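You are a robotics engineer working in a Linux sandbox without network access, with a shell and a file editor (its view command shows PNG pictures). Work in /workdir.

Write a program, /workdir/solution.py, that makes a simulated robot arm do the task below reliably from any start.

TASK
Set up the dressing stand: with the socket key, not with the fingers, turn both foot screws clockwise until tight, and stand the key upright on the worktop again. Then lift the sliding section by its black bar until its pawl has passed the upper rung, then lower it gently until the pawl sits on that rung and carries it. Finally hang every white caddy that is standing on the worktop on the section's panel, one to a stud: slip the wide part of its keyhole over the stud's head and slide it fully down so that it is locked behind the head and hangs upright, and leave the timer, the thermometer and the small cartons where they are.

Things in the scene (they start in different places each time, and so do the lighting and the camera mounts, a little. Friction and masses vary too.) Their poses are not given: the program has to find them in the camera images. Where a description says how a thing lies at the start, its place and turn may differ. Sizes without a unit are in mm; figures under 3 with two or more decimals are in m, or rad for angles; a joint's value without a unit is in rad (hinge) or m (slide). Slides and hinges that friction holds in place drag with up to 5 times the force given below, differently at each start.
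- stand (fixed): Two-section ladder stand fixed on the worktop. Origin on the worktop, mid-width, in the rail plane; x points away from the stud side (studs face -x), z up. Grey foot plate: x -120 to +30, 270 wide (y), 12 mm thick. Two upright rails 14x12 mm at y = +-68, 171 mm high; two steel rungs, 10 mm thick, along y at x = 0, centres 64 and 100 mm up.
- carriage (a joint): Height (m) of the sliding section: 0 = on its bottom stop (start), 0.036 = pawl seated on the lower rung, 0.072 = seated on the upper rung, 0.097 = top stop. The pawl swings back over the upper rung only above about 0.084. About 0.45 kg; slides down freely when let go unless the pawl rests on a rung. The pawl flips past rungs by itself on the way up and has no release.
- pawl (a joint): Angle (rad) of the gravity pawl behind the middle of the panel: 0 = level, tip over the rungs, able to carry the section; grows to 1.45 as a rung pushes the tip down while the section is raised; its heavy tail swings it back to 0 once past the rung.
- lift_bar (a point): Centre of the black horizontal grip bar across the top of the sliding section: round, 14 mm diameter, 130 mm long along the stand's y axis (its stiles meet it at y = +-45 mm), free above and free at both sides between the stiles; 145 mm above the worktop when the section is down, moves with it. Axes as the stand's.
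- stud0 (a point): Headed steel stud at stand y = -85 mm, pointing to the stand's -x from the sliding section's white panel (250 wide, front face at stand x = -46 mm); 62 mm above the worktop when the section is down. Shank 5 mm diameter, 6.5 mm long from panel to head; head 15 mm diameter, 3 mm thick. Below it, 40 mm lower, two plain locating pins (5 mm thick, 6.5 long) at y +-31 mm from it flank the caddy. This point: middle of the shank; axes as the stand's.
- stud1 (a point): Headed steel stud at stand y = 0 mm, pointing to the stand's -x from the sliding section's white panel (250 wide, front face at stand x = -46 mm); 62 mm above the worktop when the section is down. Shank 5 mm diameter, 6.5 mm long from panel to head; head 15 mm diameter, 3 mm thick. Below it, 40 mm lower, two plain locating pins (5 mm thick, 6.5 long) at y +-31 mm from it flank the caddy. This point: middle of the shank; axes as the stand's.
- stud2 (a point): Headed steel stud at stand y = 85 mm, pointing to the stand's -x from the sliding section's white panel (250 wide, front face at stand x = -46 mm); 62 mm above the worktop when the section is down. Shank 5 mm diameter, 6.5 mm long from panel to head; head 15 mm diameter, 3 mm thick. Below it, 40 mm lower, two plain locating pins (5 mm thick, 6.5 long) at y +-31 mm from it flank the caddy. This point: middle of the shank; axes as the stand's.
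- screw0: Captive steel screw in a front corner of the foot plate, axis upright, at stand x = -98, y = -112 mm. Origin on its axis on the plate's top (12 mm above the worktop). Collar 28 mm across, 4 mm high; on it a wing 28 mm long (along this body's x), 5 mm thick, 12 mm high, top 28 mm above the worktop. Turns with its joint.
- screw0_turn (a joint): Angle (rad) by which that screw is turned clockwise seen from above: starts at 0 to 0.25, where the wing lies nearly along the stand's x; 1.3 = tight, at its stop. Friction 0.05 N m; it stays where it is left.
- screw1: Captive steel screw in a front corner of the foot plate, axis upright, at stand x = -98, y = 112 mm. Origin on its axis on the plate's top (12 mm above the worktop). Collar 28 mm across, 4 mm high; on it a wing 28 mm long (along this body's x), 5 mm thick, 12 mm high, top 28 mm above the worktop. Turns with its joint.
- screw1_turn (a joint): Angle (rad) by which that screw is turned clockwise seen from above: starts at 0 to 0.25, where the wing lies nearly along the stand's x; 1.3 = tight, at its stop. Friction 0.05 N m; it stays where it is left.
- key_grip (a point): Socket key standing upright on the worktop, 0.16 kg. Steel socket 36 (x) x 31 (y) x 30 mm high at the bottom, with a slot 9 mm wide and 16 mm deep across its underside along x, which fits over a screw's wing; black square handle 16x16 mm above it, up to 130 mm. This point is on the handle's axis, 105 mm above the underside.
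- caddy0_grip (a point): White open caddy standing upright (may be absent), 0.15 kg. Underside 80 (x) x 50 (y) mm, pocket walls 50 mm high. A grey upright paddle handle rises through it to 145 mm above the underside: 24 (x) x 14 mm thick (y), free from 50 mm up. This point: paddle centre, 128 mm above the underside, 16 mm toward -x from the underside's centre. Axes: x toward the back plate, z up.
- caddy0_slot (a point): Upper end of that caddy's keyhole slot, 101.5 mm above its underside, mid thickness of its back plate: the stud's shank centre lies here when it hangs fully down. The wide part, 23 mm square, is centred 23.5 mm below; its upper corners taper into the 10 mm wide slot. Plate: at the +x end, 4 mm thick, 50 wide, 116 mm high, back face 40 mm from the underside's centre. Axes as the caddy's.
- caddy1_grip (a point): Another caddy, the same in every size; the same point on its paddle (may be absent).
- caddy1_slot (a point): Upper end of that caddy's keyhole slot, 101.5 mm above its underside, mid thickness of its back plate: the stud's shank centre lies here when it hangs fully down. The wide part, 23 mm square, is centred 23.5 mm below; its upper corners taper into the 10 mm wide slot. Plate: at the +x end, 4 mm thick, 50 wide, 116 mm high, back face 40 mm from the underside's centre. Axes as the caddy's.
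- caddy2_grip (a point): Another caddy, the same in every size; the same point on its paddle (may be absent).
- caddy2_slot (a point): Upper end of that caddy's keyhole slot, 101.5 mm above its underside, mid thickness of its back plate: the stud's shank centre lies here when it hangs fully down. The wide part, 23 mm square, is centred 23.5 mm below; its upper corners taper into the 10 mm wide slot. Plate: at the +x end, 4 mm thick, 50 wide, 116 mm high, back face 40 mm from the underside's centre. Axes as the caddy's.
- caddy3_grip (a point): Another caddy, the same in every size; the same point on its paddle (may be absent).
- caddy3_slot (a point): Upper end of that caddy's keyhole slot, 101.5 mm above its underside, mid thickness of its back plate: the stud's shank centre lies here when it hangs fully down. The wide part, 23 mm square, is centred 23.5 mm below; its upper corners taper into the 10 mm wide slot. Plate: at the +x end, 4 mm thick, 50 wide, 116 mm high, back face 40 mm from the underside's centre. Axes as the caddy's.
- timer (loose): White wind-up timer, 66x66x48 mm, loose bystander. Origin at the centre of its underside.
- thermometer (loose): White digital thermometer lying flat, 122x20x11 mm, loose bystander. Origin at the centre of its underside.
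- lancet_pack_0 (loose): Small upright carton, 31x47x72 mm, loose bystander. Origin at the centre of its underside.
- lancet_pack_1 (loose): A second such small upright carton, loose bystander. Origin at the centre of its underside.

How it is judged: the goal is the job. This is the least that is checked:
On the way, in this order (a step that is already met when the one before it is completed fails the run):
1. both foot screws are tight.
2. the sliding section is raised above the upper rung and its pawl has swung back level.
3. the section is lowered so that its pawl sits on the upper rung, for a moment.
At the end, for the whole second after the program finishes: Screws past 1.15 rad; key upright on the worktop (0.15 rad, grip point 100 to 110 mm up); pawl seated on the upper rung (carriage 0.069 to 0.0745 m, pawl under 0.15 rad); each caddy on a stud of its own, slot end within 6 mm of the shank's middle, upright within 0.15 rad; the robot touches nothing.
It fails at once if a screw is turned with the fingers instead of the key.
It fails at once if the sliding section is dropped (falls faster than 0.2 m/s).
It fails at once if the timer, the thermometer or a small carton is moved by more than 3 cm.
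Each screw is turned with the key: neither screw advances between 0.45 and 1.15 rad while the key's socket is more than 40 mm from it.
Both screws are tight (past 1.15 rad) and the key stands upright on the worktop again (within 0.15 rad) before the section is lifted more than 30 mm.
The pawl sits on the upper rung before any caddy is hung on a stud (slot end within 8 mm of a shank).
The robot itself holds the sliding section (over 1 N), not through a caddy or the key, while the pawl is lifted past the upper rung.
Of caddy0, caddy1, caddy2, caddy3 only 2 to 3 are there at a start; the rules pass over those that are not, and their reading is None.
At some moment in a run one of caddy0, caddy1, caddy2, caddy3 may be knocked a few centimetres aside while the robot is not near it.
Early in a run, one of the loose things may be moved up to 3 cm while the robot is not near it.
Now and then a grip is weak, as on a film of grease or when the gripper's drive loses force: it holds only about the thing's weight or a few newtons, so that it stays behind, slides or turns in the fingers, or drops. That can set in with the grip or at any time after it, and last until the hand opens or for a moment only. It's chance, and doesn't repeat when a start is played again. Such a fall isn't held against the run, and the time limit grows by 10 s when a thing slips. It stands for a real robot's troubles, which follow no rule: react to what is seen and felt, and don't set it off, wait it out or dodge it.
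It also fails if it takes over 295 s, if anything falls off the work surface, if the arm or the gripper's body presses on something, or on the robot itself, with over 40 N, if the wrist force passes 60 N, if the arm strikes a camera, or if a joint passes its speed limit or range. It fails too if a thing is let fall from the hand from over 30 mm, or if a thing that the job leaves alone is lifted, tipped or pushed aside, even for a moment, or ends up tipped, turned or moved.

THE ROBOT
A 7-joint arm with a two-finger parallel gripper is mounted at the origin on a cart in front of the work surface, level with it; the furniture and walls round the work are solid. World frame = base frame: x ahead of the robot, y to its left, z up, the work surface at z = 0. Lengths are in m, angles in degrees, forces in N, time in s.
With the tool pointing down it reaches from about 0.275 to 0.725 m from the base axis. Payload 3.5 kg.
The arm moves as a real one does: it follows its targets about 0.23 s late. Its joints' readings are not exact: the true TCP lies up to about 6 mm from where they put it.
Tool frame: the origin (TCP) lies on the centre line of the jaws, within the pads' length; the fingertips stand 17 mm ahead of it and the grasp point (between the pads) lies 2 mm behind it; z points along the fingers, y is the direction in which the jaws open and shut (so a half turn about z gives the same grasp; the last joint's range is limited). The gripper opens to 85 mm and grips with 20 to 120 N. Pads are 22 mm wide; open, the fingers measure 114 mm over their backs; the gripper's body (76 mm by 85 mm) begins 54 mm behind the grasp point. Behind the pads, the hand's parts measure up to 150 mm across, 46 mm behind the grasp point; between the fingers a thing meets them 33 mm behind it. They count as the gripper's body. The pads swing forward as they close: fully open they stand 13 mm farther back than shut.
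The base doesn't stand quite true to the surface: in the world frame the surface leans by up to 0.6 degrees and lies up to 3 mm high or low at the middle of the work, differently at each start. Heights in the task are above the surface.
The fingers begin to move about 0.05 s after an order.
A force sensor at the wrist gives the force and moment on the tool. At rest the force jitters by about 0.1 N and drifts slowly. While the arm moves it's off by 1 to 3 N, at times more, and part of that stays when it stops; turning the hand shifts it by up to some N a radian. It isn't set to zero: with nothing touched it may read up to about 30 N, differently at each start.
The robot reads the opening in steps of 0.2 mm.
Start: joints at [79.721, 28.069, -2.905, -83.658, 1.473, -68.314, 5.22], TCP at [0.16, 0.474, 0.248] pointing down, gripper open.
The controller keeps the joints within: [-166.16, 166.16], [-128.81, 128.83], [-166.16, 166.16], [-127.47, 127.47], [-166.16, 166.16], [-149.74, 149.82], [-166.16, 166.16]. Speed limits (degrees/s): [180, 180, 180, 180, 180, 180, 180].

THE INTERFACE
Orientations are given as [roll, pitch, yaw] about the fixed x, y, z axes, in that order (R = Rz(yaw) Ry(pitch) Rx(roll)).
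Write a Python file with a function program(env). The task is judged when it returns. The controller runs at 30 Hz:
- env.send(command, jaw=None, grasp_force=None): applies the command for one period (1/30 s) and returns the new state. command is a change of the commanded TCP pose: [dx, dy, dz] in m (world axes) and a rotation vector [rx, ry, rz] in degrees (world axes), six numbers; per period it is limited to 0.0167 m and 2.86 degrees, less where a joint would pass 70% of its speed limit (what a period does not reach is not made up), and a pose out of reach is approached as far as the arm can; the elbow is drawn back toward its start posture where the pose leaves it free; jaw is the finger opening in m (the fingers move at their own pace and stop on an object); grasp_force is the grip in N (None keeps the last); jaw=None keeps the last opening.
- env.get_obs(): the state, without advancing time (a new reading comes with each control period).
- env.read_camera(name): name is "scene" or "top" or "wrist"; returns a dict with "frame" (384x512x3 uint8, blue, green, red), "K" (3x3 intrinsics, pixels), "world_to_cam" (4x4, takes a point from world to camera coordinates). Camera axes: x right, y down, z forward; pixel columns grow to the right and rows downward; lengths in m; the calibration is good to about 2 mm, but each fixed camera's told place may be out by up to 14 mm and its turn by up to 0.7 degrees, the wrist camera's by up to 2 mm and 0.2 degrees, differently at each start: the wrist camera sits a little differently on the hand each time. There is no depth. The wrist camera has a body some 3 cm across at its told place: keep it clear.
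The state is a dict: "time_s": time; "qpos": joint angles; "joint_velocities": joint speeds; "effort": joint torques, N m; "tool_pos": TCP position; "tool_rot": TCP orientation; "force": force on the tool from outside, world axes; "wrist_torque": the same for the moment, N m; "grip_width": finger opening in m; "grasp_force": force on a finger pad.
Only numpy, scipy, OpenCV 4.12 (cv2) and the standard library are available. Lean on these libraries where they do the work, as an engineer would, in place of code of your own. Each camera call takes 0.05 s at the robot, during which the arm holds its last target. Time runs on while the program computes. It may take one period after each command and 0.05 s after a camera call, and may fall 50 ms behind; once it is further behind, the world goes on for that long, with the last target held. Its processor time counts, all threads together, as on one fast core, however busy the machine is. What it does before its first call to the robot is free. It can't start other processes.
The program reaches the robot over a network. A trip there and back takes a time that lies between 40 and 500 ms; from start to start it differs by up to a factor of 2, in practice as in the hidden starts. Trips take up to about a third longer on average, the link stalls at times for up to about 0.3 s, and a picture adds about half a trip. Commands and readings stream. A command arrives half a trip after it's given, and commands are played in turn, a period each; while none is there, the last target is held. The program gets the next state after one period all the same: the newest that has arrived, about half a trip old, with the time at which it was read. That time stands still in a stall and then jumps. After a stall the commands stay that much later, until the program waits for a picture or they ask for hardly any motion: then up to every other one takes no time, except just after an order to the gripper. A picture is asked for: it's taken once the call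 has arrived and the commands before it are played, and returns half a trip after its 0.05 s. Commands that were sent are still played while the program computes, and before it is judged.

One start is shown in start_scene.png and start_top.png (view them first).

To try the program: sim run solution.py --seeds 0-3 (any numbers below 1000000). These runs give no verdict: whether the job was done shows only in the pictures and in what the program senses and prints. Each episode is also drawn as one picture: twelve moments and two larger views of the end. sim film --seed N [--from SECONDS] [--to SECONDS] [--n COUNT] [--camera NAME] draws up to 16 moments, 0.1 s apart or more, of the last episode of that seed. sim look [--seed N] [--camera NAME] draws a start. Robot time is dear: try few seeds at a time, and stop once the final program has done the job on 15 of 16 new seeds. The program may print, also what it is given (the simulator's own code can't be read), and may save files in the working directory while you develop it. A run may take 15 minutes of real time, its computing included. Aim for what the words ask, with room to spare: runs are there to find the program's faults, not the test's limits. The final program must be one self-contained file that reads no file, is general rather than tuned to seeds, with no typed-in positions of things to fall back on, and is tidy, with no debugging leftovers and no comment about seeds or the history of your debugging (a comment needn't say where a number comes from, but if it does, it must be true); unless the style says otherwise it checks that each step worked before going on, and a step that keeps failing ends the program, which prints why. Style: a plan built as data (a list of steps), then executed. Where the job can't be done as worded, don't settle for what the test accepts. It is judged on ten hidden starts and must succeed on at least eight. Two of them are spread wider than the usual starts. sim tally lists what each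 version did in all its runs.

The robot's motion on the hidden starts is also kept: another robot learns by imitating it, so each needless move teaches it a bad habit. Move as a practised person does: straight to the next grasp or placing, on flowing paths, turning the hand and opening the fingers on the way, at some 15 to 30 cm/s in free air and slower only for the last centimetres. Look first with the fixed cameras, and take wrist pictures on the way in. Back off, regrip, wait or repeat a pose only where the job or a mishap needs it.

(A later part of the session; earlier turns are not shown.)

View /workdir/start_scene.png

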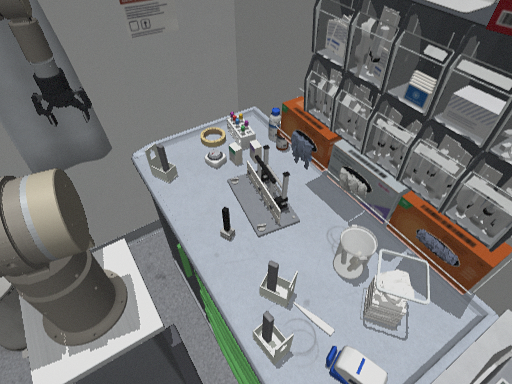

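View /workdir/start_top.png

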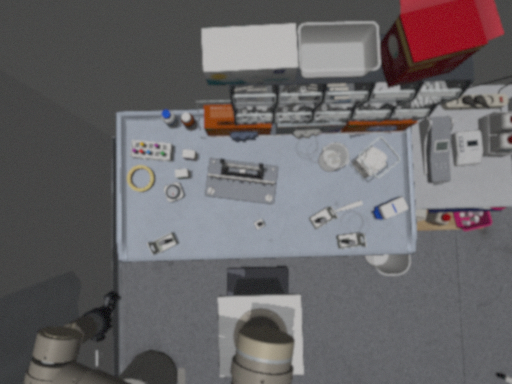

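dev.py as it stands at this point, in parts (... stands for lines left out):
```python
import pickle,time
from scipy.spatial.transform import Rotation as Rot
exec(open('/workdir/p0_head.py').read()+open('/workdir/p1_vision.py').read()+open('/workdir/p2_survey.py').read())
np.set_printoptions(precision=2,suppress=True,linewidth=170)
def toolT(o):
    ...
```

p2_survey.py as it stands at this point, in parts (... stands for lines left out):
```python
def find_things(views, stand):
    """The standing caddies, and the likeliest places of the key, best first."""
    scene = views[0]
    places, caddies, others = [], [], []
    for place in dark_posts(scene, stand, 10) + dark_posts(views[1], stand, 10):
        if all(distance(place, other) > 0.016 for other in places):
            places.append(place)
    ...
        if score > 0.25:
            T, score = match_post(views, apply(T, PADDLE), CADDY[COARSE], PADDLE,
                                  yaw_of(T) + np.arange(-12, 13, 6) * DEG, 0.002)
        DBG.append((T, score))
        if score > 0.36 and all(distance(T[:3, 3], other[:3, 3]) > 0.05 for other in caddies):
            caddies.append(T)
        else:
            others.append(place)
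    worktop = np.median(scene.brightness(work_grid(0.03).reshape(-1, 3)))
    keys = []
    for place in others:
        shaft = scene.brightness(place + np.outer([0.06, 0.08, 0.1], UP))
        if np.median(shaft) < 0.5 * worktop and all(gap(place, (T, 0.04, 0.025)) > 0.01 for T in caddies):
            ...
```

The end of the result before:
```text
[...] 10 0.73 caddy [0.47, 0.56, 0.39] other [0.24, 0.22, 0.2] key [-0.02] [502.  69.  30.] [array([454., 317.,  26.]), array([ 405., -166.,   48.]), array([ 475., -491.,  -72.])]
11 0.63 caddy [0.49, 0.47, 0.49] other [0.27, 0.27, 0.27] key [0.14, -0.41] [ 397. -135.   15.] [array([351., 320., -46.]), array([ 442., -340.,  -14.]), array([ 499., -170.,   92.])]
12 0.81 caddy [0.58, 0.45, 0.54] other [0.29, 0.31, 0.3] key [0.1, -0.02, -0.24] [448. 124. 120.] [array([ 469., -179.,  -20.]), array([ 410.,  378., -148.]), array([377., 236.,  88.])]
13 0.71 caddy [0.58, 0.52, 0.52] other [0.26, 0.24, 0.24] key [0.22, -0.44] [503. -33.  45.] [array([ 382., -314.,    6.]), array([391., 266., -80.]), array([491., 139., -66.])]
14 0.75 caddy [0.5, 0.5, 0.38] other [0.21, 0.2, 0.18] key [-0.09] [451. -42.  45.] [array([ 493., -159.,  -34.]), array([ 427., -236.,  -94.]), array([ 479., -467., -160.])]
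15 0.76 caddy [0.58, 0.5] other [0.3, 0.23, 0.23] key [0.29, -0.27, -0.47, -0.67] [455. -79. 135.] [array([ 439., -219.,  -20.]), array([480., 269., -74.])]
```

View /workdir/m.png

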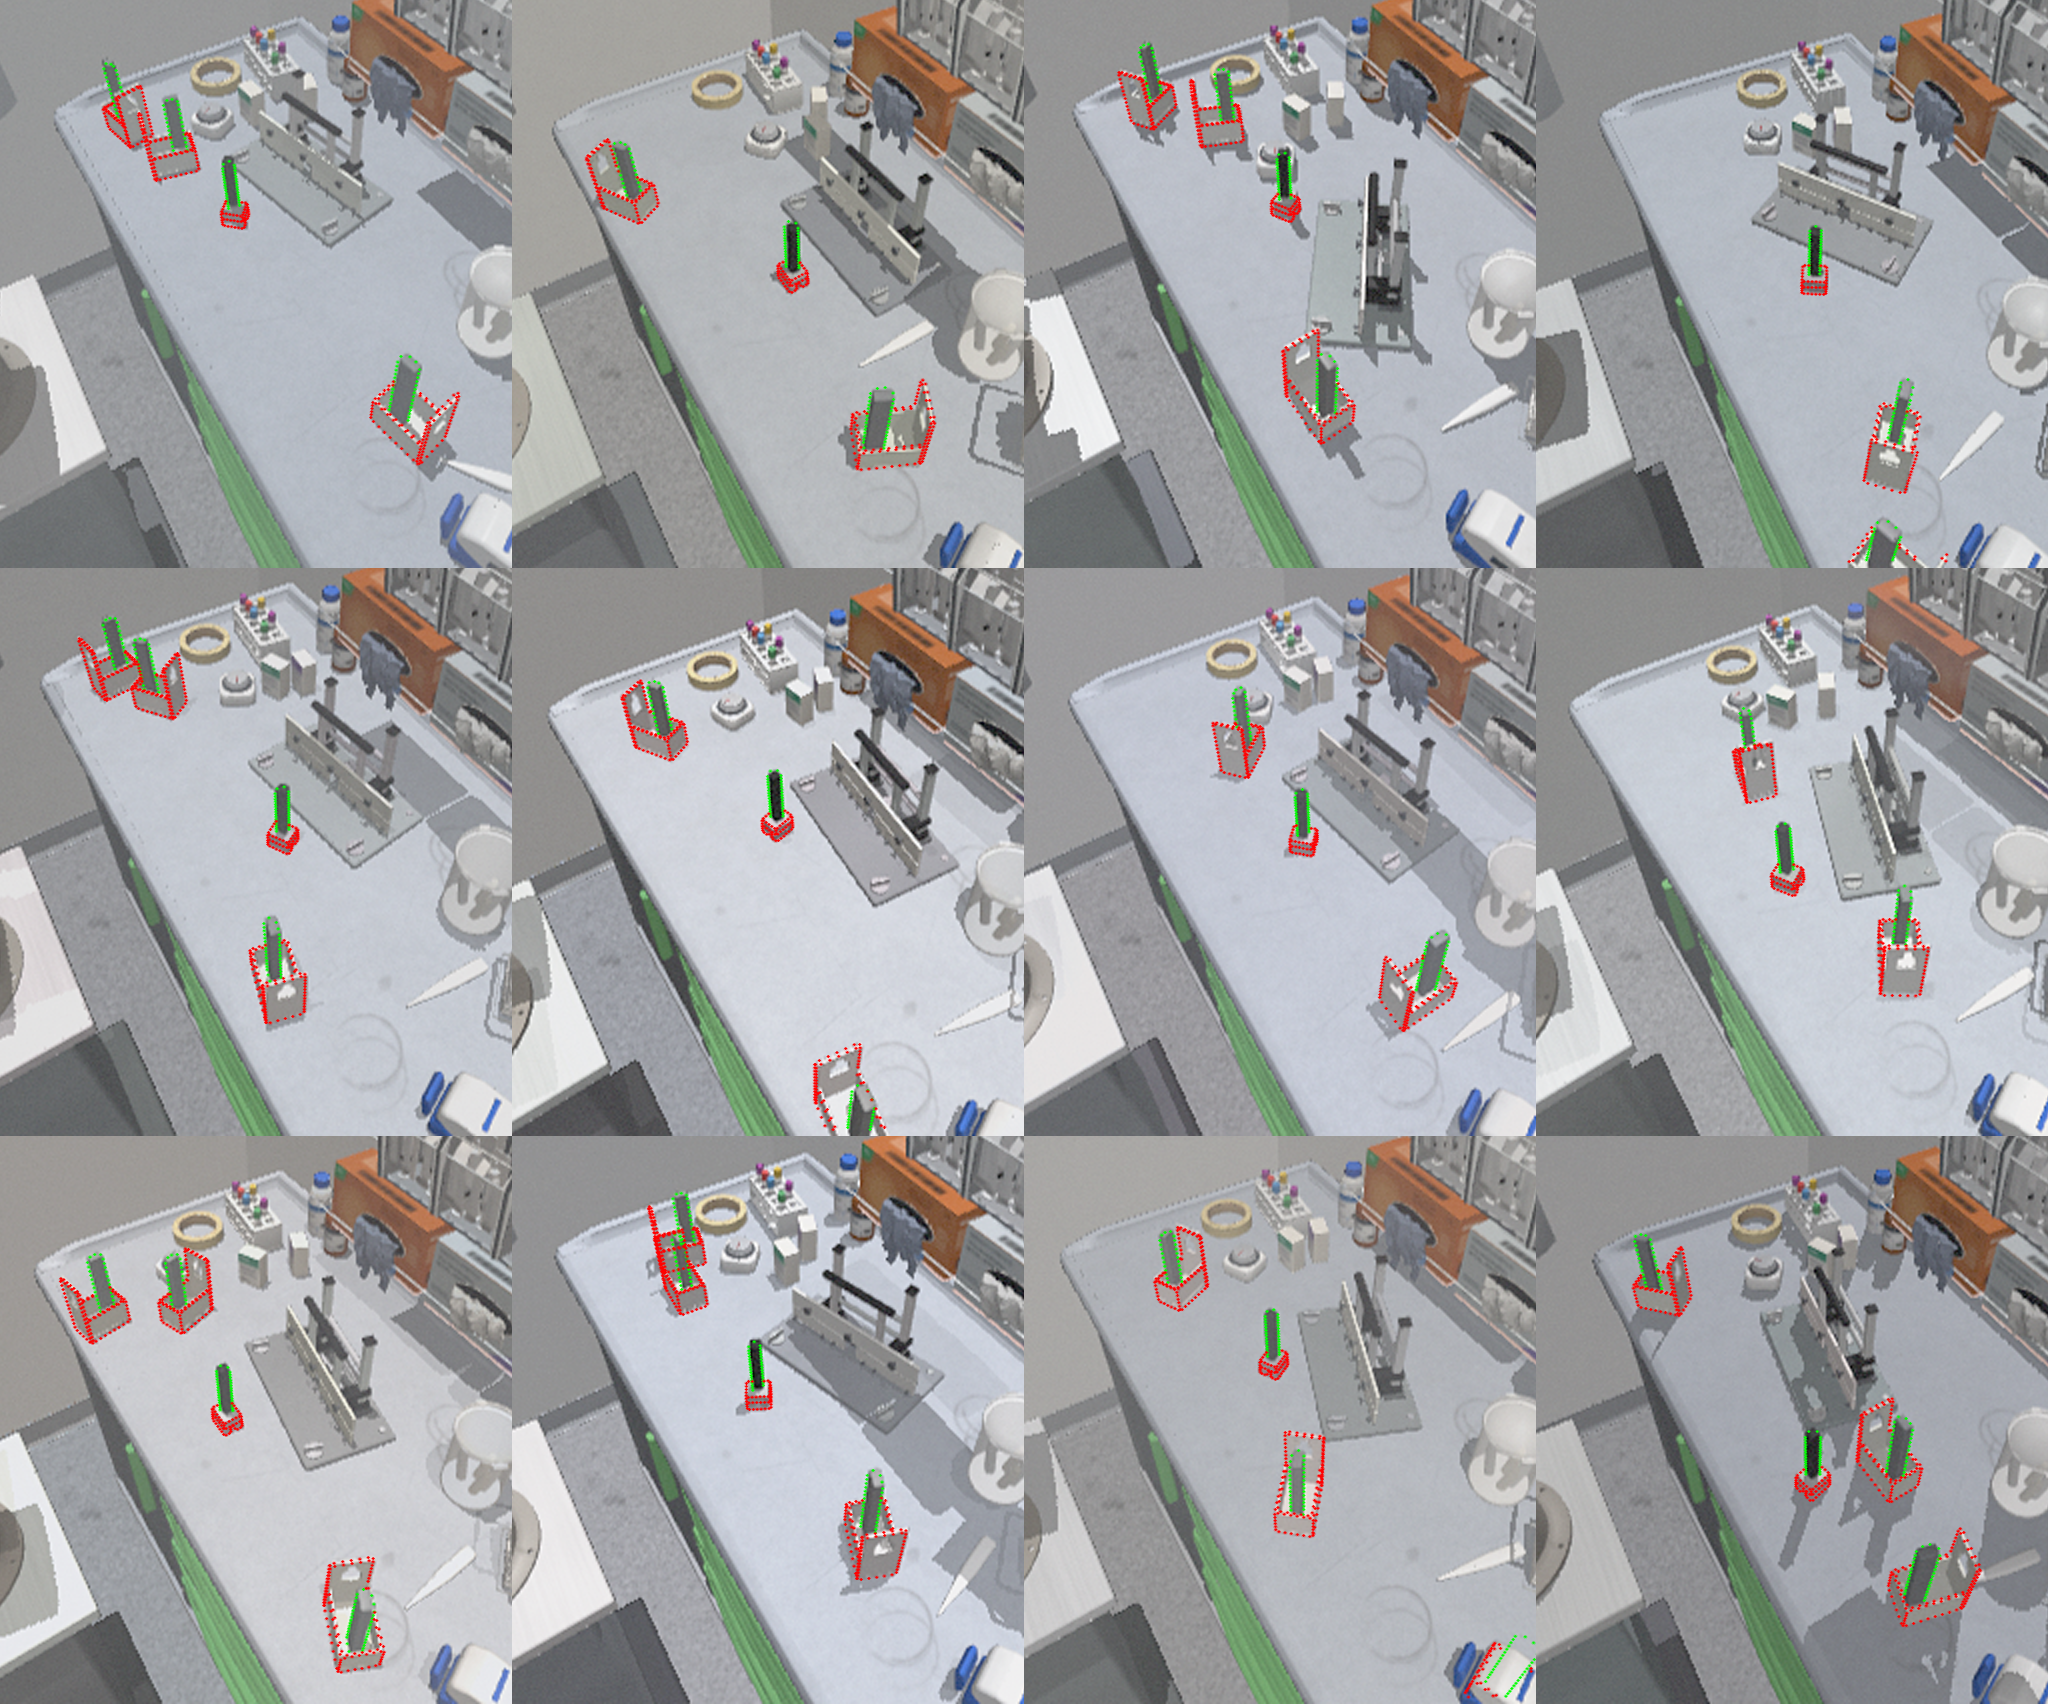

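```bash
cd /workdir; python3 - <<'E'
s=open('/workdir/p2_survey.py').read()
s=s.replace("""    worktop = np.median(scene.brightness(work_grid(0.03).reshape(-1, 3)))
""","")
s=s.replace("""    places, caddies, others = [], [], []
""","""    worktop = np.median(scene.brightness(work_grid(0.03).reshape(-1, 3)))
    places, caddies, others = [], [], []
""")
s=s.replace("""        DBG.append((T, score))
""","""            paddle = apply(T, PADDLE + np.outer(np.linspace(0.08, 0.135, 6), UP))
            paddle = paddle[scene.usable(scene.pixels(paddle))]
            if len(paddle) and np.median(scene.brightness(paddle)) > 0.9 * worktop:
                score *= 0.6
            if len(paddle): DBG2.append((round(float(score),2),round(float(np.median(scene.brightness(paddle))/worktop),2)))
        DBG.append((T, score))
""")
open('/workdir/p2_survey.py','w').write(s)
E
echo "DBG2=[]" >> dev.py; sed -i "s/DBG.clear()/DBG.clear();DBG2.clear()/; s/,show(K\[0\].*$/,DBG2)/" an.py; python3 an.py
cat > p3_robot.py <<'E'

# -------------------------------------------------------------------------------------- motion

PERIOD = 1 / 30
FLIP = np.diag([1.0, -1.0, -1.0, 1.0])   # the hand frame is the tool frame turned so that z is up
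START = np.array([0.16, 0.474, 0.248])   # the commanded TCP at the start
FAST, TURN_RATE = 0.28, 78 * DEG
WRIST_RANGE = 160 * DEG


class StepFailed(Exception):
    """A step did not work, but may be tried again."""


class GiveUp(Exception):
    """The job cannot go on."""


def to_matrix(q):
    """A hand pose (x, y, z, yaw, lean about world x, lean about world y) as a 4x4 matrix."""
    T = pose(q[:3], q[3])
    T[:3, :3] = Rotation.from_rotvec([q[4], q[5], 0]).as_matrix() @ T[:3, :3]
    return T


def to_vector(T, near):
    """The inverse of to_matrix, with the yaw that lies nearest to `near`."""
    lean = np.cross(UP, T[:3, 2])
    level = Rotation.from_rotvec(-lean).as_matrix() @ T[:3, :3]
    return np.r_[T[:3, 3], near + wrap(yaw_of(level) - near), lean[:2]]


def free_yaw(position):
    """About the hand's yaw at a place when the last joint is in the middle of its range."""
    return np.arctan2(position[1], position[0]) + 6 * DEG


def shifted(q, offset):
    return q + np.r_[offset, 0, 0, 0]


class Path:
    """A sum of smooth strokes. Where strokes overlap in time, the corner between them is rounded."""

    def __init__(self, start):
        self.start, self.goal = np.array(start), np.array(start)
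        self.strokes = []
        self.end = 0.0

    def to(self, goal, speed=FAST, overlap=0.0, turn_rate=TURN_RATE):
        change = goal - self.goal
        length, turn = np.linalg.norm(change[:3]), np.linalg.norm(change[3:])
        cruise = max(length / speed, turn / turn_rate)
        ramp = np.clip(max(np.sqrt(length / 0.9), np.sqrt(turn / 6)), 0.1, 0.35)
        if cruise > 2 * ramp:
            ramp = max(ramp * speed / FAST, 0.15)
        duration = max(cruise, ramp) + ramp
        begin = max(self.end - overlap, self.strokes[-1][0] if self.strokes else 0.0)
        duration = max(duration, self.end - begin)
        self.strokes.append((begin, duration, ramp, change))
        self.goal, self.end = np.array(goal), begin + duration
        return self

    def at(self, t):
        t = np.asarray(t, float)[..., None]
        q = self.start + 0 * t
        for begin, duration, ramp, change in self.strokes:
            def travelled(since):
                u = (since / ramp).clip(0, 1)
                return ramp * (u / 2 - np.sin(np.pi * u) / (2 * np.pi)) + (since - ramp).clip(0)
            q = q + change * (travelled(t - begin) - travelled(t - begin - duration + ramp)) / (duration - ramp)
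        return q


class Arm:
    """The robot: commanded hand pose, readings, gripper and wrist camera."""

    def __init__(self, env):
        self.env = env
        self.state = env.get_obs()
        self.q = np.r_[START, self.state["tool_rot"][2] * DEG, 0, 0]
        self.recent = [self.wrench()]
        self.order = {}
        self.holding = False
        self.calibrate_camera()

    def calibrate_camera(self):
        """Find how the wrist camera really sits, from where it sees the open fingers."""
        view = View(self.env.read_camera("wrist"))
        self.state = self.env.get_obs()
        hand = self.measured()
        self.told_mount = np.linalg.inv(hand) @ view.camera
        offsets = np.vstack([grid(0.004, 0.0008) + z * MM * UP for z in range(-3, 4)])
        pads, _ = view.search(PADS, hand @ FLIP, [0], offsets, 1)
        pads, support = view.fit(PADS, pads, [0.003] * 3 + [0.0005] * 3)
        error = apply(np.linalg.inv(hand), pads[:3, 3]) if support > 0.5 else np.zeros(3)
        self.mount = pose(-error.clip(-0.003, 0.003)) @ self.told_mount
        note('mount', error * 1000, support)

    def measured(self):
        T = pose(self.state["tool_pos"])
        T[:3, :3] = Rotation.from_euler("xyz", self.state["tool_rot"], degrees=True).as_matrix()
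        return T @ FLIP

    def reading(self):
        return to_vector(self.measured(), self.q[3])

    def wrench(self):
        return np.r_[self.state["force"], self.state["wrist_torque"]]

    def felt(self, count=2):
        """Force and moment on the tool, averaged over the last readings."""
        return np.mean(self.recent[-count:], axis=0)

    def step(self, q):
        turn = Rotation.from_matrix(to_matrix(q)[:3, :3] @ to_matrix(self.q)[:3, :3].T)
        self.state = self.env.send([*(q[:3] - self.q[:3]), *turn.as_rotvec(degrees=True)], **self.order)
        self.q, self.order = np.array(q), {}
        self.recent = self.recent[-29:] + [self.wrench()]
        trace(self)

    def path(self):
        return Path(self.q)

    def follow(self, path, until=None, linger=0.0):
        """Run along a path and linger at its end. Stops early, returning True, once until() holds."""
        for t in np.arange(PERIOD, path.end + linger + PERIOD, PERIOD):
            self.step(path.at(t))
            if until and until():
                return True
        return False

    def move(self, goal, speed=FAST, **watch):
        return self.follow(self.path().to(goal, speed), **watch)

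    def wait(self, seconds, until=None):
        return self.follow(self.path(), until, seconds)

    def settle(self, tolerance=0.001, until=None):
        """Let the arm catch up with its target."""
        def arrived():
            return np.linalg.norm(self.reading()[:3] - self.q[:3]) < tolerance
        self.wait(0.7, lambda: arrived() or (until and until()))
        return bool(until and until())

    def yield_to_contact(self, direction):
        """Take back the part of the command that still leads the arm into a contact."""
        lead = (self.q[:3] - self.reading()[:3]) @ direction
        self.step(shifted(self.q, -np.clip(lead, 0, 0.015) * direction))

    def width(self):
        return self.state["grip_width"]

    def set_jaw(self, opening, force=None):
        """Order the fingers to an opening; it goes out with the next command."""
        self.order = {"jaw": opening, "grasp_force": force}

    def close(self, thickness, force):
        self.set_jaw(0.0, force)
        self.wait(1.5, lambda: self.state["grasp_force"] > 0.5 * force or self.width() < thickness - 0.006)
        self.holding = abs(self.width() - thickness) < 0.004
        note('closed', self.width(), self.state["grasp_force"])
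        return self.holding

    def open(self, opening):
        start = self.width()
        self.set_jaw(opening)
        self.holding = False
        self.wait(1.0, lambda: self.width() > min(start + 0.006, opening - 0.002))

    def lost_grip(self):
        return self.holding and self.width() < 0.007

    def look(self):
        """A wrist picture with the fingers masked out, and the hand's pose when it was taken."""
        view = View(self.env.read_camera("wrist"))
        self.state = self.env.get_obs()
        hand = view.camera @ np.linalg.inv(self.told_mount)
        view.camera = hand @ self.mount
        half = self.width() / 2
        tip = -0.017 + 0.013 * (half / 0.0425) ** 2
        for side in (-1, 1):
            view.hide([[(-0.013, side * (half - 0.001), tip), (0.014, side * (half + 0.016), tip + 0.045)],
                       [(-0.02, side * half, tip + 0.04), (0.016, side * 0.07, tip + 0.06)]], hand)
        view.clear[330:] = 0
        return view, hand

E
cat > p4_task.py <<'E'

# ------------------------------------------------------------------------------------- the job

SCREWS = {"right": np.array([-0.098, -0.112, 0.012]), "left": np.array([-0.098, 0.112, 0.012])}
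STUDS = {"right": -0.085, "middle": 0.0, "left": 0.085}
BAR = np.array([-0.036, 0, 0.145])
SEATED, PAST_RUNG = 0.072, 0.091          # heights of the sliding section
TIGHT, SOCKET_PLAY = 1.3, 8.3 * DEG       # the screw's stop, and the slot's play over the wing
KEY_GRIP, CADDY_GRIP = np.array([0, 0, 0.103]), PADDLE + 0.120 * UP   # where the TCP goes
STAND_OFF = 0.019                         # gap to the panel at which a caddy is lined up
OPENING = 0.042
OVER_CADDIES = 0.195                      # TCP height at which the fingers clear what stands on the worktop
UPRIGHT = [0.01, 0.01, 0.004, 0.004, 0.004, 0.1]   # how far a standing thing may stray in a fit


def note(*a):
    print('   ', *[np.round(x, 3) if not isinstance(x, str) else x for x in a])


def trace(arm):
    pass


def sh(T):
    return np.r_[T[:3, 3] * 1000, Rotation.from_matrix(T[:3, :3]).as_euler('xyz', degrees=True)].round(1)


def lean_of(T):
    return np.arccos(np.clip(T[2, 2], -1, 1))


def upright(T):
    return pose(T[:3, 3], yaw_of(T))


class Load:
    """A kind of thing that the hand carries."""

    def __init__(self, name, shapes, thickness, half_length, half_width):
        self.name, self.shapes, self.thickness = name, shapes, thickness
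        self.half = half_length, half_width
        self.footprint = np.array([(x * half_length, y * half_width, 0)
                                   for x in (-1, -0.5, 0, 0.5, 1) for y in (-1, 0, 1)])


KEY_LOAD = Load("key", KEY, 0.016, 0.02, 0.02)
CADDY_LOAD = Load("caddy", CADDY, 0.014, 0.04, 0.025)


class Job:
    """What is known of the scene, and the steps that change it."""

    def __init__(self, env):
        self.env = env
        self.arm = Arm(env)
        self.section = 0          # height of the sliding section, mm
        self.hung = []            # names of the studs in use
        self.in_hand = None       # pose of the carried thing in the hand frame
        self.last_screw = None
        self.survey()

    # ---- looking

    def survey(self):
        """Find the stand, the key and the caddies with the fixed cameras."""
        scene, top = (View(self.env.read_camera(name)) for name in ("scene", "top"))
        in_top, in_scene, score = find_stand(top, scene)
        if score < 0.25:
            raise GiveUp("the stand was not found")
        self.stand = pose((in_top[:3, 3] + in_scene[:3, 3]) / 2, yaw_of(in_top))
        self.stand_error = 0.03
        for view, T in ((scene, in_scene), (top, in_top)):
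            view.camera = pose(self.stand[:3, 3] - T[:3, 3]) @ view.camera
        self.fixed_views = scene, top
        self.caddies, keys = find_things(self.fixed_views, self.stand)
        if not keys:
            raise GiveUp("the key was not found")
        self.key = keys[0][1]
        self.caddies.sort(key=lambda T: distance(T[:3, 3], apply(self.stand, [-0.12, 0, 0])))
        note('survey', sh(self.stand), sh(self.key), *[sh(c) for c in self.caddies])

    def find_standing(self, view, shapes, guess, reach, turns):
        """Find an upright thing near a guess in a wrist picture. Returns its pose and its score."""
        T, _ = view.search(shapes[COARSE], guess, turns, grid(reach, 0.004), 2.5)
        T, _ = view.search(shapes[COARSE], T, np.arange(-6, 7, 3) * DEG, grid(0.005, 0.00125), 1)
        T, _ = view.fit(shapes[FINE], T, UPRIGHT)
        return T, view.scores(shapes[FINE], T, np.zeros((1, 3)), 0)[0]

    def update_stand(self, view):
        """Measure the stand anew in a wrist picture. Returns whether that worked."""
        shapes, T = STAND[self.section], self.stand
        first = self.stand_error > 0.01
        if view.usable(view.edges(shapes[COARSE], T)[1]).sum() < 20:
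            return False
        if first:
            T, _ = view.search(shapes[COARSE], T, np.arange(-3, 3.1, 1.5) * DEG, grid(self.stand_error, 0.003), 2)
        offsets = np.vstack([grid(0.004, 0.001) + z * MM * UP for z in ((-6, -3, 0, 3, 6) if first else (0,))])
        T, _ = view.search(shapes[COARSE], T, [0], offsets, 1)
        lean = 0.008 if first else 0.003
        T, support = view.fit(shapes[FINE], T, [0.01, 0.01, 0.004, lean, lean, 0.03])
        note('stand', sh(T), support)
        if support < 0.45:
            return False
        if first:
            correction = pose(T[:3, 3] - self.stand[:3, 3])
            self.caddies[:] = [correction @ caddy for caddy in self.caddies]
            self.key = correction @ self.key
            for fixed in self.fixed_views:
                fixed.camera = correction @ fixed.camera
        self.stand, self.stand_error = T, 0.004
        return True

    def wing_angle(self, view, screw):
        """How far a screw is turned, and how clearly that is seen."""
        angles = np.arange(-0.1, 1.42, 0.03)
        base = self.stand @ pose(SCREWS[screw])
        offsets = grid(0.001, 0.0005)
        scores = np.array([view.scores(WING, base @ pose(yaw=-a), offsets, 0).max() for a in angles])
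        T, support = view.fit(WING, base @ pose(yaw=-angles[scores.argmax()]), [0.0006] * 3 + [0.001, 0.001, 0.1],
                              widths=(1.2, 0.8, 0.6))
        note('wing', screw, angles[scores.argmax()], scores.max(), sh(np.linalg.inv(base) @ T), support)
        return -yaw_of(np.linalg.inv(base) @ T), scores.max()

    def measure_load(self, view, hand, load):
        """Measure how the load sits in the fingers. Returns how far it has slipped, or None if unseen."""
        expected = hand @ self.in_hand
        along_pads = np.abs(self.in_hand[0, :3])   # which of the load's axes runs along the pads
        along_jaws = np.abs(self.in_hand[1, :3])
        spread = np.r_[0.003 * along_pads + 0.001 * along_jaws + 0.002 * UP, 0.004 + 0.01 * along_jaws]
        offsets = np.array([hand[:3, :3] @ (x, y, z) for x in np.arange(-4, 4.1, 0.8) * MM
                            for y in np.arange(-1, 1.1, 1) * MM for z in np.arange(-12, 3.1, 1.5) * MM])
        T, score = view.search(load.shapes[COARSE], expected, [0], offsets, 1)
        T, support = view.fit(load.shapes[FINE], T, spread)
        found = np.linalg.inv(hand) @ T
        note('load', sh(found), score, support, 'was', sh(self.in_hand))
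        if support < 0.4:
            return None
        slip = np.linalg.norm(found[:3, 3] - self.in_hand[:3, 3])
        self.in_hand = found
        return slip

    # ---- moving

    def obstacles(self, load):
        """What stands in the way: (frame, half length, half width), height, margin."""
        things = [((T, 0.04, 0.025), 0.145, 0.04) for T in self.caddies]
        things.append(((self.stand @ pose((-0.012, 0, 0)), 0.042, 0.125), 0.152 + self.section * MM, 0.004))
        things += [((self.stand @ pose((-0.086, STUDS[stud], 0)), 0.04, 0.025), 0.178, 0.012) for stud in self.hung]
        if load is not KEY_LOAD:
            things.append(((self.key, 0.02, 0.02), 0.13, 0.015))
        return things

    def carry(self, load, goal, low):
        """Carry the load to a hand pose on the quickest clear path, its underside at least `low` up."""
        start, drop = self.arm.q, -self.in_hand[2, 3] + self.stand[2, 3]
        outward = -self.stand[:3, 0] * [1, 1, 0]
        paths = []
        for height, swing in itertools.product((low, 0.145, 0.16, 0.195), (0, 0.05, 0.1, 0.16)):
            level = max(height + drop, start[2], goal[2])
            path = self.arm.path().to(np.r_[start[:2], level, start[3:]])
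            above = np.r_[goal[:2], level, goal[3:]]
            if swing:
                path.to(shifted(0.3 * path.goal + 0.7 * above, swing * outward), overlap=0.3)
            path.to(above, overlap=0.35 if swing else 0.3).to(goal, overlap=0.35)
            paths.append((path.end + 4 * height, path))
        paths = [path for _, path in sorted(paths, key=lambda p: p[0])]
        footprint, things = apply(self.in_hand, load.footprint), self.obstacles(load)

        def is_clear(path):
            q = path.at(np.linspace(0, path.end, 50))
            c, s = np.cos(q[:, 3:4]), np.sin(q[:, 3:4])
            x, y = footprint[:, 0], footprint[:, 1]
            points = np.stack([q[:, :1] + c * x - s * y, q[:, 1:2] + s * x + c * y, 0 * c * x], axis=2)
            for rectangle, top, margin in things:
                room = gap(points, rectangle).min(1)
                needed = np.minimum(margin, np.maximum(min(room[0], room[-1]) - 0.004, 0.001))
                if ((room < needed) & (q[:, 2] - drop < top + 0.01)).any():
                    return False
            return np.hypot(q[:, 0], q[:, 1]).min() > 0.29

        path = next((path for path in paths if is_clear(path)), None)
        if path is None:
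            raise GiveUp(f"there is no clear way to carry the {load.name}")
        note('carry', paths.index(path), path.end)
        if self.arm.follow(path, until=self.arm.lost_grip):
            raise StepFailed(f"the {load.name} fell out of the hand")

    def travel(self, goal):
        """Move the empty hand to a pose: up out of the work, across, and down to it."""
        start = self.arm.q
        level = max(goal[2], OVER_CADDIES)
        line = np.linspace(start[:3], goal[:3], 20)
        for rectangle, top, _ in self.obstacles(None):
            if gap(line, rectangle).min() < 0.05:
                level = max(level, top + 0.035)
        path = self.arm.path()
        if start[2] < level - 0.005:
            path.to(np.r_[start[:2], level, start[3:]])
        path.to(np.r_[goal[:2], level, goal[3:]], overlap=0.25).to(goal, overlap=0.5)
        self.arm.follow(path)

    def hand_for(self, T, near=None):
        """The hand pose that puts the load at T."""
        return to_vector(T @ np.linalg.inv(self.in_hand), self.arm.q[3] if near is None else near)

    def grasp(self, load, T, grip, quarter_turns=0):
        """From above a standing thing: go down, grip it, lift it a little and see that it came along."""
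        arm = self.arm
        yaw = arm.q[3] + wrap(yaw_of(T) + quarter_turns * np.pi / 2 - arm.q[3])
        spare = 163 * DEG - np.array([-1, 1]) * -arm.state["qpos"][6] * DEG
        yaw = np.clip(yaw, arm.reading()[3] - spare[0], arm.reading()[3] + spare[1])
        goal = np.r_[apply(T, grip), yaw, 0, 0]
        path = arm.path().to(np.r_[goal[:2], arm.q[2], goal[3:]])
        path.to(goal, 0.16, overlap=0.45)
        rest = arm.felt(4)
        if arm.follow(path, until=lambda: arm.felt()[2] - rest[2] > 10):
            arm.yield_to_contact(-UP)
            raise StepFailed(f"the fingers met something on the way to the {load.name}")
        arm.settle(0.008)
        if not arm.close(load.thickness, 40):
            arm.open(OPENING)
            raise StepFailed(f"the fingers missed the {load.name}")
        self.in_hand = pose(yaw=-quarter_turns * np.pi / 2) @ pose(-grip)
        arm.move(shifted(arm.q, 0.028 * UP))
        view, hand = arm.look()
        return view, hand, goal

    def take_key(self):
        arm = self.arm
        arm.set_jaw(OPENING)
        wanted = yaw_of(self.stand) + 45 * DEG
        yaw = wanted + wrap(yaw_of(self.key) - wanted, np.pi / 2)
        self.travel(np.r_[self.key[:2, 3], OVER_CADDIES, yaw, 0, 0])
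        view, _ = arm.look()
        self.update_stand(view)
        T, score = self.find_standing(view, KEY, self.key, 0.025, np.arange(0, 90, 10) * DEG)
        fits = [view.fit(KEY[FINE], T @ pose(yaw=turn), UPRIGHT) for turn in (0, np.pi / 2)]
        scores = [view.scores(KEY[FINE], T, np.zeros((1, 3)), 0)[0] for T, _ in fits]
        self.key = upright(fits[int(np.argmax(scores))][0])
        note('key', sh(self.key), score, scores, [f[1] for f in fits])
        if max(scores) < 0.25:
            raise StepFailed("the key is not where it was seen")
        quarter_turns = round(wrap(arm.q[3] - yaw_of(self.key)) / (np.pi / 2))
        if quarter_turns not in (0, 1):
            self.key, quarter_turns = self.key @ pose(yaw=np.pi), quarter_turns % 2
        view, hand, goal = self.grasp(KEY_LOAD, self.key, KEY_GRIP, quarter_turns)
        slip = self.measure_load(view, hand, KEY_LOAD)
        T = hand @ self.in_hand
        fits = [view.fit(KEY[FINE], T @ pose(yaw=turn), [.002,.002,.001,.005,.005,.005]) for turn in (0, np.pi / 2)]
        note('key2', [view.scores(KEY[FINE], T, np.zeros((1, 3)), 0)[0] for T, _ in fits], [f[1] for f in fits])
        if slip is None or slip > 0.006:
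            raise GiveUp("the key slipped")

    def tighten(self, screw):
        arm = self.arm

        def socket(height, angle):
            """The hand pose with the socket `height` above the worktop, over the wing turned by `angle`."""
            return self.hand_for(self.stand @ pose(np.r_[SCREWS[screw][:2], height], -angle),
                                 yaw_of(self.stand) + 45 * DEG)

        hover = socket(0.04, 0.12)
        hover[4:] = 0
        back = -to_matrix(hover)[:3, 0] * 0.022
        self.carry(KEY_LOAD, shifted(hover, back), 0.04)
        arm.settle(0.003)
        view, hand = arm.look()
        slip = self.measure_load(view, hand, KEY_LOAD)
        view.hide(KEY[FINE].solids, hand @ self.in_hand)
        view.fields = {}
        if not self.update_stand(view):
            raise StepFailed("the stand is not where it was seen")
        angle, clarity = self.wing_angle(view, screw)
        arm.follow(arm.path().to(socket(0.0315, angle)))
        arm.settle()
        v2, h2 = arm.look()
        self.measure_load(v2, h2, KEY_LOAD)
        v2.hide(KEY[FINE].solids, h2 @ self.in_hand); v2.fields = {}
        self.update_stand(v2)
        note('rel', sh(np.linalg.inv(self.stand @ pose(SCREWS[screw], -angle)) @ h2 @ self.in_hand))
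        rest = arm.felt(4)
        path = arm.path().to(socket(0.025, angle), 0.015).to(socket(0.018, angle), 0.04, overlap=0.1)
        def pressed():
            return arm.felt()[2] - rest[2] > 5
        if arm.follow(path, pressed) or arm.settle(0.003, pressed):
            arm.yield_to_contact(-UP)
            arm.move(socket(0.04, angle))
            raise StepFailed("the socket did not go over the wing")
        arm.set_jaw(0.0, 70)
        path = arm.path().to(socket(0.018, TIGHT - 0.02), turn_rate=60 * DEG)
        path.to(socket(0.018, TIGHT + SOCKET_PLAY + 4 * DEG), turn_rate=14 * DEG, overlap=0.2)
        stopped = arm.follow(path, until=lambda: arm.felt()[5] - rest[5] > 0.6, linger=0.4)
        turned = -yaw_of(np.linalg.inv(self.stand) @ arm.measured() @ self.in_hand)
        note('turned', stopped, turned, arm.felt() - rest, arm.width())
        arm.follow(arm.path().to(socket(0.018, TIGHT + 0.03)).to(socket(0.04, TIGHT + 0.03), overlap=0.05))
        self.last_screw = screw

    def key_spot(self):
        """A free place for the key, near by and out of the way of the caddies."""
        ahead = apply(self.stand, [-0.125, 0, 0])
        lanes = [np.linspace(apply(T, PADDLE), apply(self.stand, [-0.125, STUDS[stud], 0]), 12)
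                 for T, stud in zip(self.caddies, choose_studs(self.stand, self.caddies))]
        top = self.fixed_views[1]
        busy = np.linalg.norm(top.field(0)[..., 2:], axis=2)
        old = self.key[:3, 3]

        def cost(spot):
            if spot[0] < 0.36 or gap(spot, (self.stand @ pose((-0.045, 0, 0)), 0.075, 0.135)) < 0.035:
                return np.inf
            if any(gap(spot, (T, 0.04, 0.025)) < 0.09 for T in self.caddies) and distance(spot, old) > 0.001:
                return np.inf
            around = spot + grid(0.045, 0.005)
            around = around[np.linalg.norm(around - old, axis=1) > 0.045]
            if len(around):
                u, v = top.pixels(around).round().astype(int).T
                if (busy[v, u] > 0.25).sum() > 3:
                    return np.inf
            blocked = sum(np.linalg.norm((lane - spot)[:, :2], axis=1).min() < 0.095 for lane in lanes)
            return distance(spot, self.arm.q) + distance(spot, ahead) + 0.3 * blocked

        return min([old, *(old + grid(0.12, 0.03))], key=cost)

    def stand_key(self):
        arm = self.arm
        spot = self.key_spot()
        local = apply(np.linalg.inv(self.stand), spot)
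        yaw = yaw_of(to_matrix(arm.q) @ self.in_hand)
        self.key = pose(spot, yaw)
        self.key[:3, :3] = self.stand[:3, :3] @ pose(yaw=yaw - yaw_of(self.stand))[:3, :3]
        note('spot', sh(self.key), local)
        self.carry(KEY_LOAD, self.hand_for(pose(0.008 * UP) @ self.key), 0.04)
        self.touch_down(0.008)
        arm.open(OPENING)

    def touch_down(self, height):
        """Lower the load, whose underside is about `height` up, until the worktop bears it."""
        arm = self.arm
        arm.settle(0.006)
        rest = arm.felt(3)
        path = arm.path().to(shifted(arm.q, -(height - 0.003) * UP), 0.03)
        path.to(shifted(path.goal, -0.012 * UP), 0.012, overlap=0.15)
        touched = arm.follow(path, lambda: arm.felt()[2] - rest[2] > 3, 0.3)
        note('touch', touched, sh(arm.measured() @ self.in_hand))
        arm.yield_to_contact(-UP)

    def raise_section(self):
        arm = self.arm
        arm.set_jaw(OPENING)
        facing = yaw_of(self.stand)
        yaw = facing + np.pi / 2 * (1 if arm.q[3] > facing else -1)

        def bar(height):
            T = self.stand @ pose(BAR + (height - 0.005) * UP, yaw - facing)
            return to_vector(T, yaw)

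        self.travel(bar(self.section * MM + 0.065))
        arm.settle(0.003)
        view, _ = arm.look()
        if not self.update_stand(view):
            raise StepFailed("the stand is not where it was seen")
        for screw in SCREWS:
            self.wing_angle(view, screw)
        arm.move(bar(self.section * MM), 0.16)
        arm.settle(0.004)
        free = arm.felt(4)
        if not arm.close(0.014, 50):
            arm.open(OPENING)
            raise StepFailed("the fingers missed the bar")
        note('bar closed', arm.felt() - free)
        arm.move(bar(PAST_RUNG), 0.1)
        arm.settle(0.002)
        view, hand = arm.look()
        carrying = arm.felt(3)
        note('bar top', carrying - free)
        path = arm.path().to(bar(SEATED + 0.004), 0.05).to(bar(SEATED - 0.006), 0.012, overlap=0.15)
        seated = arm.follow(path, lambda: arm.felt()[2] - free[2] > 1.0, 0.3)
        note('seated', seated, arm.reading()[2] - bar(0)[2], arm.felt() - free)
        if not seated:
            raise GiveUp("not seated")
        arm.yield_to_contact(-UP)
        arm.open(OPENING)
        self.section = 72

    def hang(self, stud):
        arm = self.arm
        guess = self.caddies[0]
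        arm.set_jaw(OPENING)
        place = apply(guess, PADDLE)
        centre = free_yaw(place)
        yaw = centre + np.clip(wrap(yaw_of(guess) - centre), -WRIST_RANGE + 5 * DEG, WRIST_RANGE - 5 * DEG)
        self.travel(np.r_[place[:2], 0.21, yaw, 0, 0])
        view, _ = arm.look()
        T, score = self.find_standing(view, CADDY, guess, 0.06, np.arange(-24, 25, 8) * DEG)
        note('caddy', sh(T), score, 'guess', sh(guess))
        if score < 0.3:
            raise StepFailed("the caddy is not where it was seen")
        self.caddies[0] = T
        view, hand, goal = self.grasp(CADDY_LOAD, T, CADDY_GRIP)
        slip = self.measure_load(view, hand, CADDY_LOAD)
        if slip is None or slip > 0.006:
            raise GiveUp("the caddy slipped")
        self.caddies.pop(0)

        def at_stud(clearance, raised):
            """The hand pose with the caddy `clearance` off the panel, `raised` above where it hangs."""
            T = self.stand @ pose((-0.086 - clearance, STUDS[stud], 0.062 + SEATED - 0.1015 + raised))
            return self.hand_for(T, yaw_of(self.stand))

        self.carry(CADDY_LOAD, at_stud(STAND_OFF, 0.0235), 0.08)
        arm.settle(0.003)
        view, hand = arm.look()
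        slip = self.measure_load(view, hand, CADDY_LOAD)
        view.hide(CADDY[FINE].solids, hand @ self.in_hand)
        view.fields = {}
        if not self.update_stand(view):
            raise StepFailed("the stand is not where it was seen")
        rest = arm.felt(3)
        inward = self.stand[:3, 0]
        path = arm.path().to(at_stud(0.012, 0.0235), 0.05).to(at_stud(0.0008, 0.0235), 0.025, overlap=0.15)
        def pushed():
            return (rest - arm.felt())[:3] @ inward > 5
        hit = arm.follow(path, pushed) or arm.settle(0.002, pushed)
        note('in', hit, arm.felt() - rest, (arm.reading() - at_stud(0, 0.0235))[:3] * 1000)
        path = arm.path().to(at_stud(0.0008, 0.003), 0.04).to(at_stud(0.0008, -0.004), 0.012, overlap=0.15)
        hit = arm.follow(path, lambda: arm.felt()[2] - rest[2] > 3.5, 0.3)
        note('down', hit, arm.felt() - rest, (arm.reading() - at_stud(0, 0))[:3] * 1000)
        arm.yield_to_contact(-UP)
        arm.open(OPENING)
        view, hand = arm.look()
        T = self.stand @ pose((-0.086, STUDS[stud], 0.062 + SEATED - 0.1015))
        T, _ = view.search(CADDY[COARSE], T, [0], grid(0.004, 0.001), 1)
        T, support = view.fit(CADDY[FINE], T, [.003, .003, .003, .03, .03, .03])
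        note('hung', sh(np.linalg.inv(self.stand) @ T), support)
        self.hung.append(stud)

    def withdraw(self):
        arm = self.arm
        arm.move(shifted(arm.q, 0.075 * UP))
        arm.settle(0.003)


def choose_studs(stand, caddies):
    """A stud for each caddy, in order, so that none has to be carried past one that hangs."""
    free, chosen = list(STUDS), []
    on_left = [apply(np.linalg.inv(stand), T[:3, 3])[1] > 0 for T in caddies]
    for i, left in enumerate(on_left):
        from_its_side = free[::-1] if left else free
        chosen.append(from_its_side[on_left[i + 1:].count(left)])
        free.remove(chosen[-1])
    return chosen


def make_plan(job):
    """The job as a list of steps: (what it is called, what does it, its arguments)."""
    screws = sorted(SCREWS, key=lambda s: distance(apply(job.stand, SCREWS[s]), job.key[:3, 3]))
    return [
        ("take the key", job.take_key, ()),
        *((f"tighten the {screw} screw", job.tighten, (screw,)) for screw in screws),
        ("stand the key on the worktop", job.stand_key, ()),
        ("seat the section on the upper rung", job.raise_section, ()),
        *((f"hang a caddy on the {stud} stud", job.hang, (stud,)) for stud in choose_studs(job.stand, job.caddies)),
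        ("withdraw", job.withdraw, ()),
    ]


def program(env):
    try:
        job = Job(env)
        for name, action, arguments in make_plan(job):
            print(f"{env.get_obs()['time_s']:6.1f} s  {name}")
            action(*arguments)
        print("Done.")
    except (GiveUp, StepFailed) as reason:
        print(f"Stopped: {reason}.")
E
cat > wrap.py <<'E'

# ---- dev wrapper
import pickle, traceback
DBG2 = []
np.set_printoptions(suppress=True, linewidth=200)
LOG = dict(trace=[], pics=[], fits=[], notes=[])
_program, _fit, _note = program, View.fit, note
def trace(arm): LOG['trace'].append((arm.q.copy(), arm.state))
def note(*a):
    LOG['notes'].append((len(LOG['trace']), a)); _note(f"[{LOG['trace'][-1][1]['time_s'] if LOG['trace'] else 0:.1f}]", *a)
def fit(self, shape, T, *a, **k):
    r = _fit(self, shape, T, *a, **k)
    name = [n for n, s in dict(key=KEY[1], caddy=CADDY[1], wing=WING, pads=PADS, s0=STAND[0][1], s36=STAND[36][1], s72=STAND[72][1]).items() if s is shape]
    LOG['fits'].append((len(LOG['pics']) - 1, name[0] if name else '?', self.camera.copy(), T, r, np.packbits(self.clear)))
    return r
View.fit = fit
class Env:
    def __init__(s, e): s.e = e; s.send = e.send; s.get_obs = e.get_obs
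    def read_camera(s, n):
        c = s.e.read_camera(n); LOG['pics'].append((n, c, len(LOG['trace']), s.e.get_obs())); return c
def program(env):
    try: _program(Env(env))
    except Exception: print(traceback.format_exc())
    k = int(abs(LOG['pics'][2][1]['world_to_cam'][0, 3]) * 1e7)
    print('LOGID', k)
    pickle.dump(LOG, open(f'/workdir/d/l_{k}.pkl', 'wb'))
E
cat > go.sh <<'E'
cd /workdir; cat p0_head.py p1_vision.py p2_survey.py p3_robot.py p4_task.py wrap.py > devsol.py
sim run devsol.py --seeds $1 > log.txt; python3 - <<'P'
import re,os
t=open('/workdir/log.txt').read()
for blk in re.split(r'(?m)^(?=seed \d+: )',t):
    m=re.match(r'seed (\d+): ',blk);k=re.search(r'LOGID (\d+)',blk)
    if m: open(f'/workdir/d/out{m[1]}.txt','w').write(blk)
    if m and k: os.rename(f'/workdir/d/l_{k[1]}.pkl',f'/workdir/d/log{m[1]}.pkl')
P
E
bash go.sh 0; cat log.txt
```

```text
0 0.53 caddy [0.49, 0.48, 0.43] other [0.24, 0.22, 0.21] key [0.02, -0.63] [(0.49, 0.48), (0.49, 0.48), (0.48, 0.47), (0.48, 0.47), (0.43, 0.45), (0.43, 0.45), (0.25, 0.76)]
1 0.74 caddy [0.5, 0.51] other [0.29, 0.17, 0.16] key [0.24] [(0.5, 0.42), (0.51, 0.46), (0.29, 0.69), (0.2, 0.93), (0.17, 0.92), (0.16, 1.03), (0.21, 0.93)]
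2 0.78 caddy [0.49, 0.43, 0.47] other [0.28, 0.16, 0.26] key [0.25, -0.68] [(0.49, 0.39), (0.49, 0.39), (0.43, 0.35), (0.43, 0.35), (0.47, 0.39), (0.28, 0.65), (0.16, 1.2), (0.26, 0.13)]
3 0.67 caddy [0.59, 0.51] other [0.27, 0.28, 0.19] key [0.23] [(0.59, 0.4), (0.51, 0.39), (0.27, 0.53), (0.28, 0.82), (0.19, 1.14)]
4 0.77 caddy [0.53, 0.54, 0.46] other [0.16, 0.17, 0.25] key [0.09, -0.45] [(0.53, 0.39), (0.53, 0.39), (0.54, 0.41), (0.54, 0.41), (0.46, 0.36), (0.38, 0.4), (0.38, 0.4), (0.17, 0.99), (0.16, 0.91), (0.17, 1.18)]
5 0.81 caddy [0.53, 0.47] other [0.18, 0.18, 0.18] key [0.28, -0.26, -0.55] [(0.53, 0.32), (0.53, 0.32), (0.53, 0.32), (0.47, 0.32), (0.47, 0.32), (0.19, 1.06), (0.18, 1.1), (0.18, 1.04), (0.19, 1.06), (0.18, 1.04), (0.16, 1.04)]
6 0.74 caddy [0.56, 0.54] other [0.24, 0.23, 0.22] key [0.12, 0.11] [(0.56, 0.46), (0.56, 0.46), (0.54, 0.44), (0.54, 0.44), (0.3, 0.86)]
7 0.73 caddy [0.57, 0.56] other [0.18, 0.17, 0.23] key [0.15, -0.22] [(0.57, 0.38), (0.56, 0.37), (0.56, 0.37), (0.35, 0.36), (0.35, 0.36), (0.18, 1.15), (0.17, 1.04)]
8 0.67 caddy [0.55, 0.53, 0.5] other [0.18, 0.18, 0.21] key [0.07, -0.44] [(0.55, 0.55), (0.53, 0.43), (0.5, 0.43), (0.35, 0.76), (0.32, 0.79), (0.18, 0.99), (0.18, 1.01)]
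9 0.76 caddy [0.54, 0.52, 0.41] other [0.17, 0.24, 0.21] key [0.26, -0.16, -0.4, -0.63] [(0.54, 0.37), (0.54, 0.37), (0.52, 0.37), (0.41, 0.37), (0.41, 0.37), (0.33, 0.37), (0.17, 1.08)]
10 0.67 caddy [0.47, 0.56] other [0.23, 0.2, 0.25] key [-0.02] [(0.47, 0.53), (0.56, 0.59), (0.56, 0.59), (0.23, 1.34), (0.2, 1.15), (0.23, 1.02)]
11 0.67 caddy [0.49, 0.47, 0.49] other [0.27, 0.27, 0.27] key [0.14, -0.41] [(0.49, 0.48), (0.47, 0.48), (0.49, 0.42), (0.27, 0.51), (0.27, 0.83), (0.27, 0.83), (0.27, 0.51), (0.15, 1.11)]
12 0.78 caddy [0.58, 0.45, 0.54] other [0.29, 0.31, 0.3] key [0.1, -0.02, -0.24] [(0.58, 0.33), (0.58, 0.33), (0.45, 0.31), (0.45, 0.31), (0.54, 0.53), (0.54, 0.53), (0.23, 1.06), (0.29, 0.7), (0.31, 0.67), (0.3, 0.67)]
13 0.67 caddy [0.58, 0.52, 0.52] other [0.16, 0.24, 0.24] key [0.22, -0.44] [(0.58, 0.39), (0.52, 0.4), (0.52, 0.4), (0.52, 0.41), (0.36, 0.71), (0.16, 0.93)]
14 0.74 caddy [0.5, 0.5] other [0.23, 0.23, 0.23] key [-0.09] [(0.5, 0.6), (0.5, 0.58), (0.5, 0.58), (0.23, 1.05), (0.17, 0.94), (0.25, 0.58)]
15 0.75 caddy [0.58, 0.5] other [0.18, 0.23, 0.23] key [0.29, -0.27, -0.47, -0.67] [(0.58, 0.36), (0.5, 0.33), (0.21, 1.1), (0.18, 1.08)]
seed 0: ran (12.51 s, 0.63 s of it while the program computed)
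  peaks (forces smoothed over 0.04 s; joint_speed as a share of its limit): {'wrist_N': 21.19, 'joint_speed': 0.3}
  printed:
        [0.0] mount [-0.767 -0.86   0.325] 0.965
        [0.0] survey [660. 109.   0.   0.   0.  10.] [467.  94.   0.   0.   0. 135.] [436.5 271.9   0.    0.    0.  166. ] [406.8 410.2   0.    0.    0.  -80. ] [ 478.8 -339.8    0.     0.     0.   -80. ]
       0.9 s  take the key
        [3.1] stand [660.8 106.4   5.8   0.2  -0.1   9.5] 0.632
        [3.1] key [472.8  96.8   4.3   0.    0.  134.1] 0.448 [0.447 0.298] [0.577 0.39 ]
        [4.7] closed 0.015 41.756
        [5.0] load [  -1.4   -0.1 -104.9   -0.3    0.   -90. ] 0.407 0.58 was [   0.    0. -103.    0.    0.  -90.]
        [5.0] key2 [0.356 0.238] [0.582 0.412]
       5.2 s  tighten the left screw
        [5.0] carry 0 0.973
        [6.5] load [  -1.3    0.  -104.3   -0.5    0.   -90.1] 0.425 0.615 was [  -1.4   -0.1 -104.9   -0.3    0.   -90. ]
        [6.5] stand [659.2 107.1   5.7   0.2  -0.1   9.5] 0.709
        [6.5] wing left 0.17 0.382 [ 0.1 -0.3  0.   0.   0.  -9.5] 0.617
        [7.5] load [  -1.7   -0.3 -105.8   -0.5   -0.   -90.1] 0.473 0.677 was [  -1.3    0.  -104.3   -0.5    0.   -90.1]
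        [7.5] stand [659.1 106.8   5.8   0.2  -0.1   9.5] 0.739
        [7.5] rel [ 0.  -0.8 18.3 -0.  -0.  -0. ]
    Traceback (most recent call last):
      File "/workdir/devsol.py", line 1133, in program
        try: _program(Env(env))
             ~~~~~~~~^^^^^^^^^^
      File "/workdir/devsol.py", line 1108, in program
        action(*arguments)
        ~~~~~~^^^^^^^^^^^^
      File "/workdir/devsol.py", line 931, in tighten
        note('turned', stopped, turned, arm.felt() - rest, arm.width())
        ~~~~^^^^^^^^^^^^^^^^^^^^^^^^^^^^^^^^^^^^^^^^^^^^^^^^^^^^^^^^^^^
      File "/workdir/devsol.py", line 1121, in note
        LOG['notes'].append((len(LOG['trace']), a)); _note(f"[{LOG['trace'][-1][1]['time_s'] if LOG['trace'] else 0:.1f}]", *a)
                                                     ~~~~~^^^^^^^^^^^^^^^^^^^^^^^^^^^^^^^^^^^^^^^^^^^^^^^^^^^^^^^^^^^^^^^^^^^^^
      File "/workdir/devsol.py", line 654, in note
        print('   ', *[np.round(x, 3) if not isinstance(x, str) else x for x in a])
                       ~~~~~~~~^^^^^^
    numpy._core._exceptions._UFuncOutputCastingError: Cannot cast ufunc 'multiply' output from dtype('float64') to dtype('bool') with casting rule 'same_kind'
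    
    LOGID 361196
seed 0 drawn, picture: /workdir/pics/film_19_0.png
1 run
```

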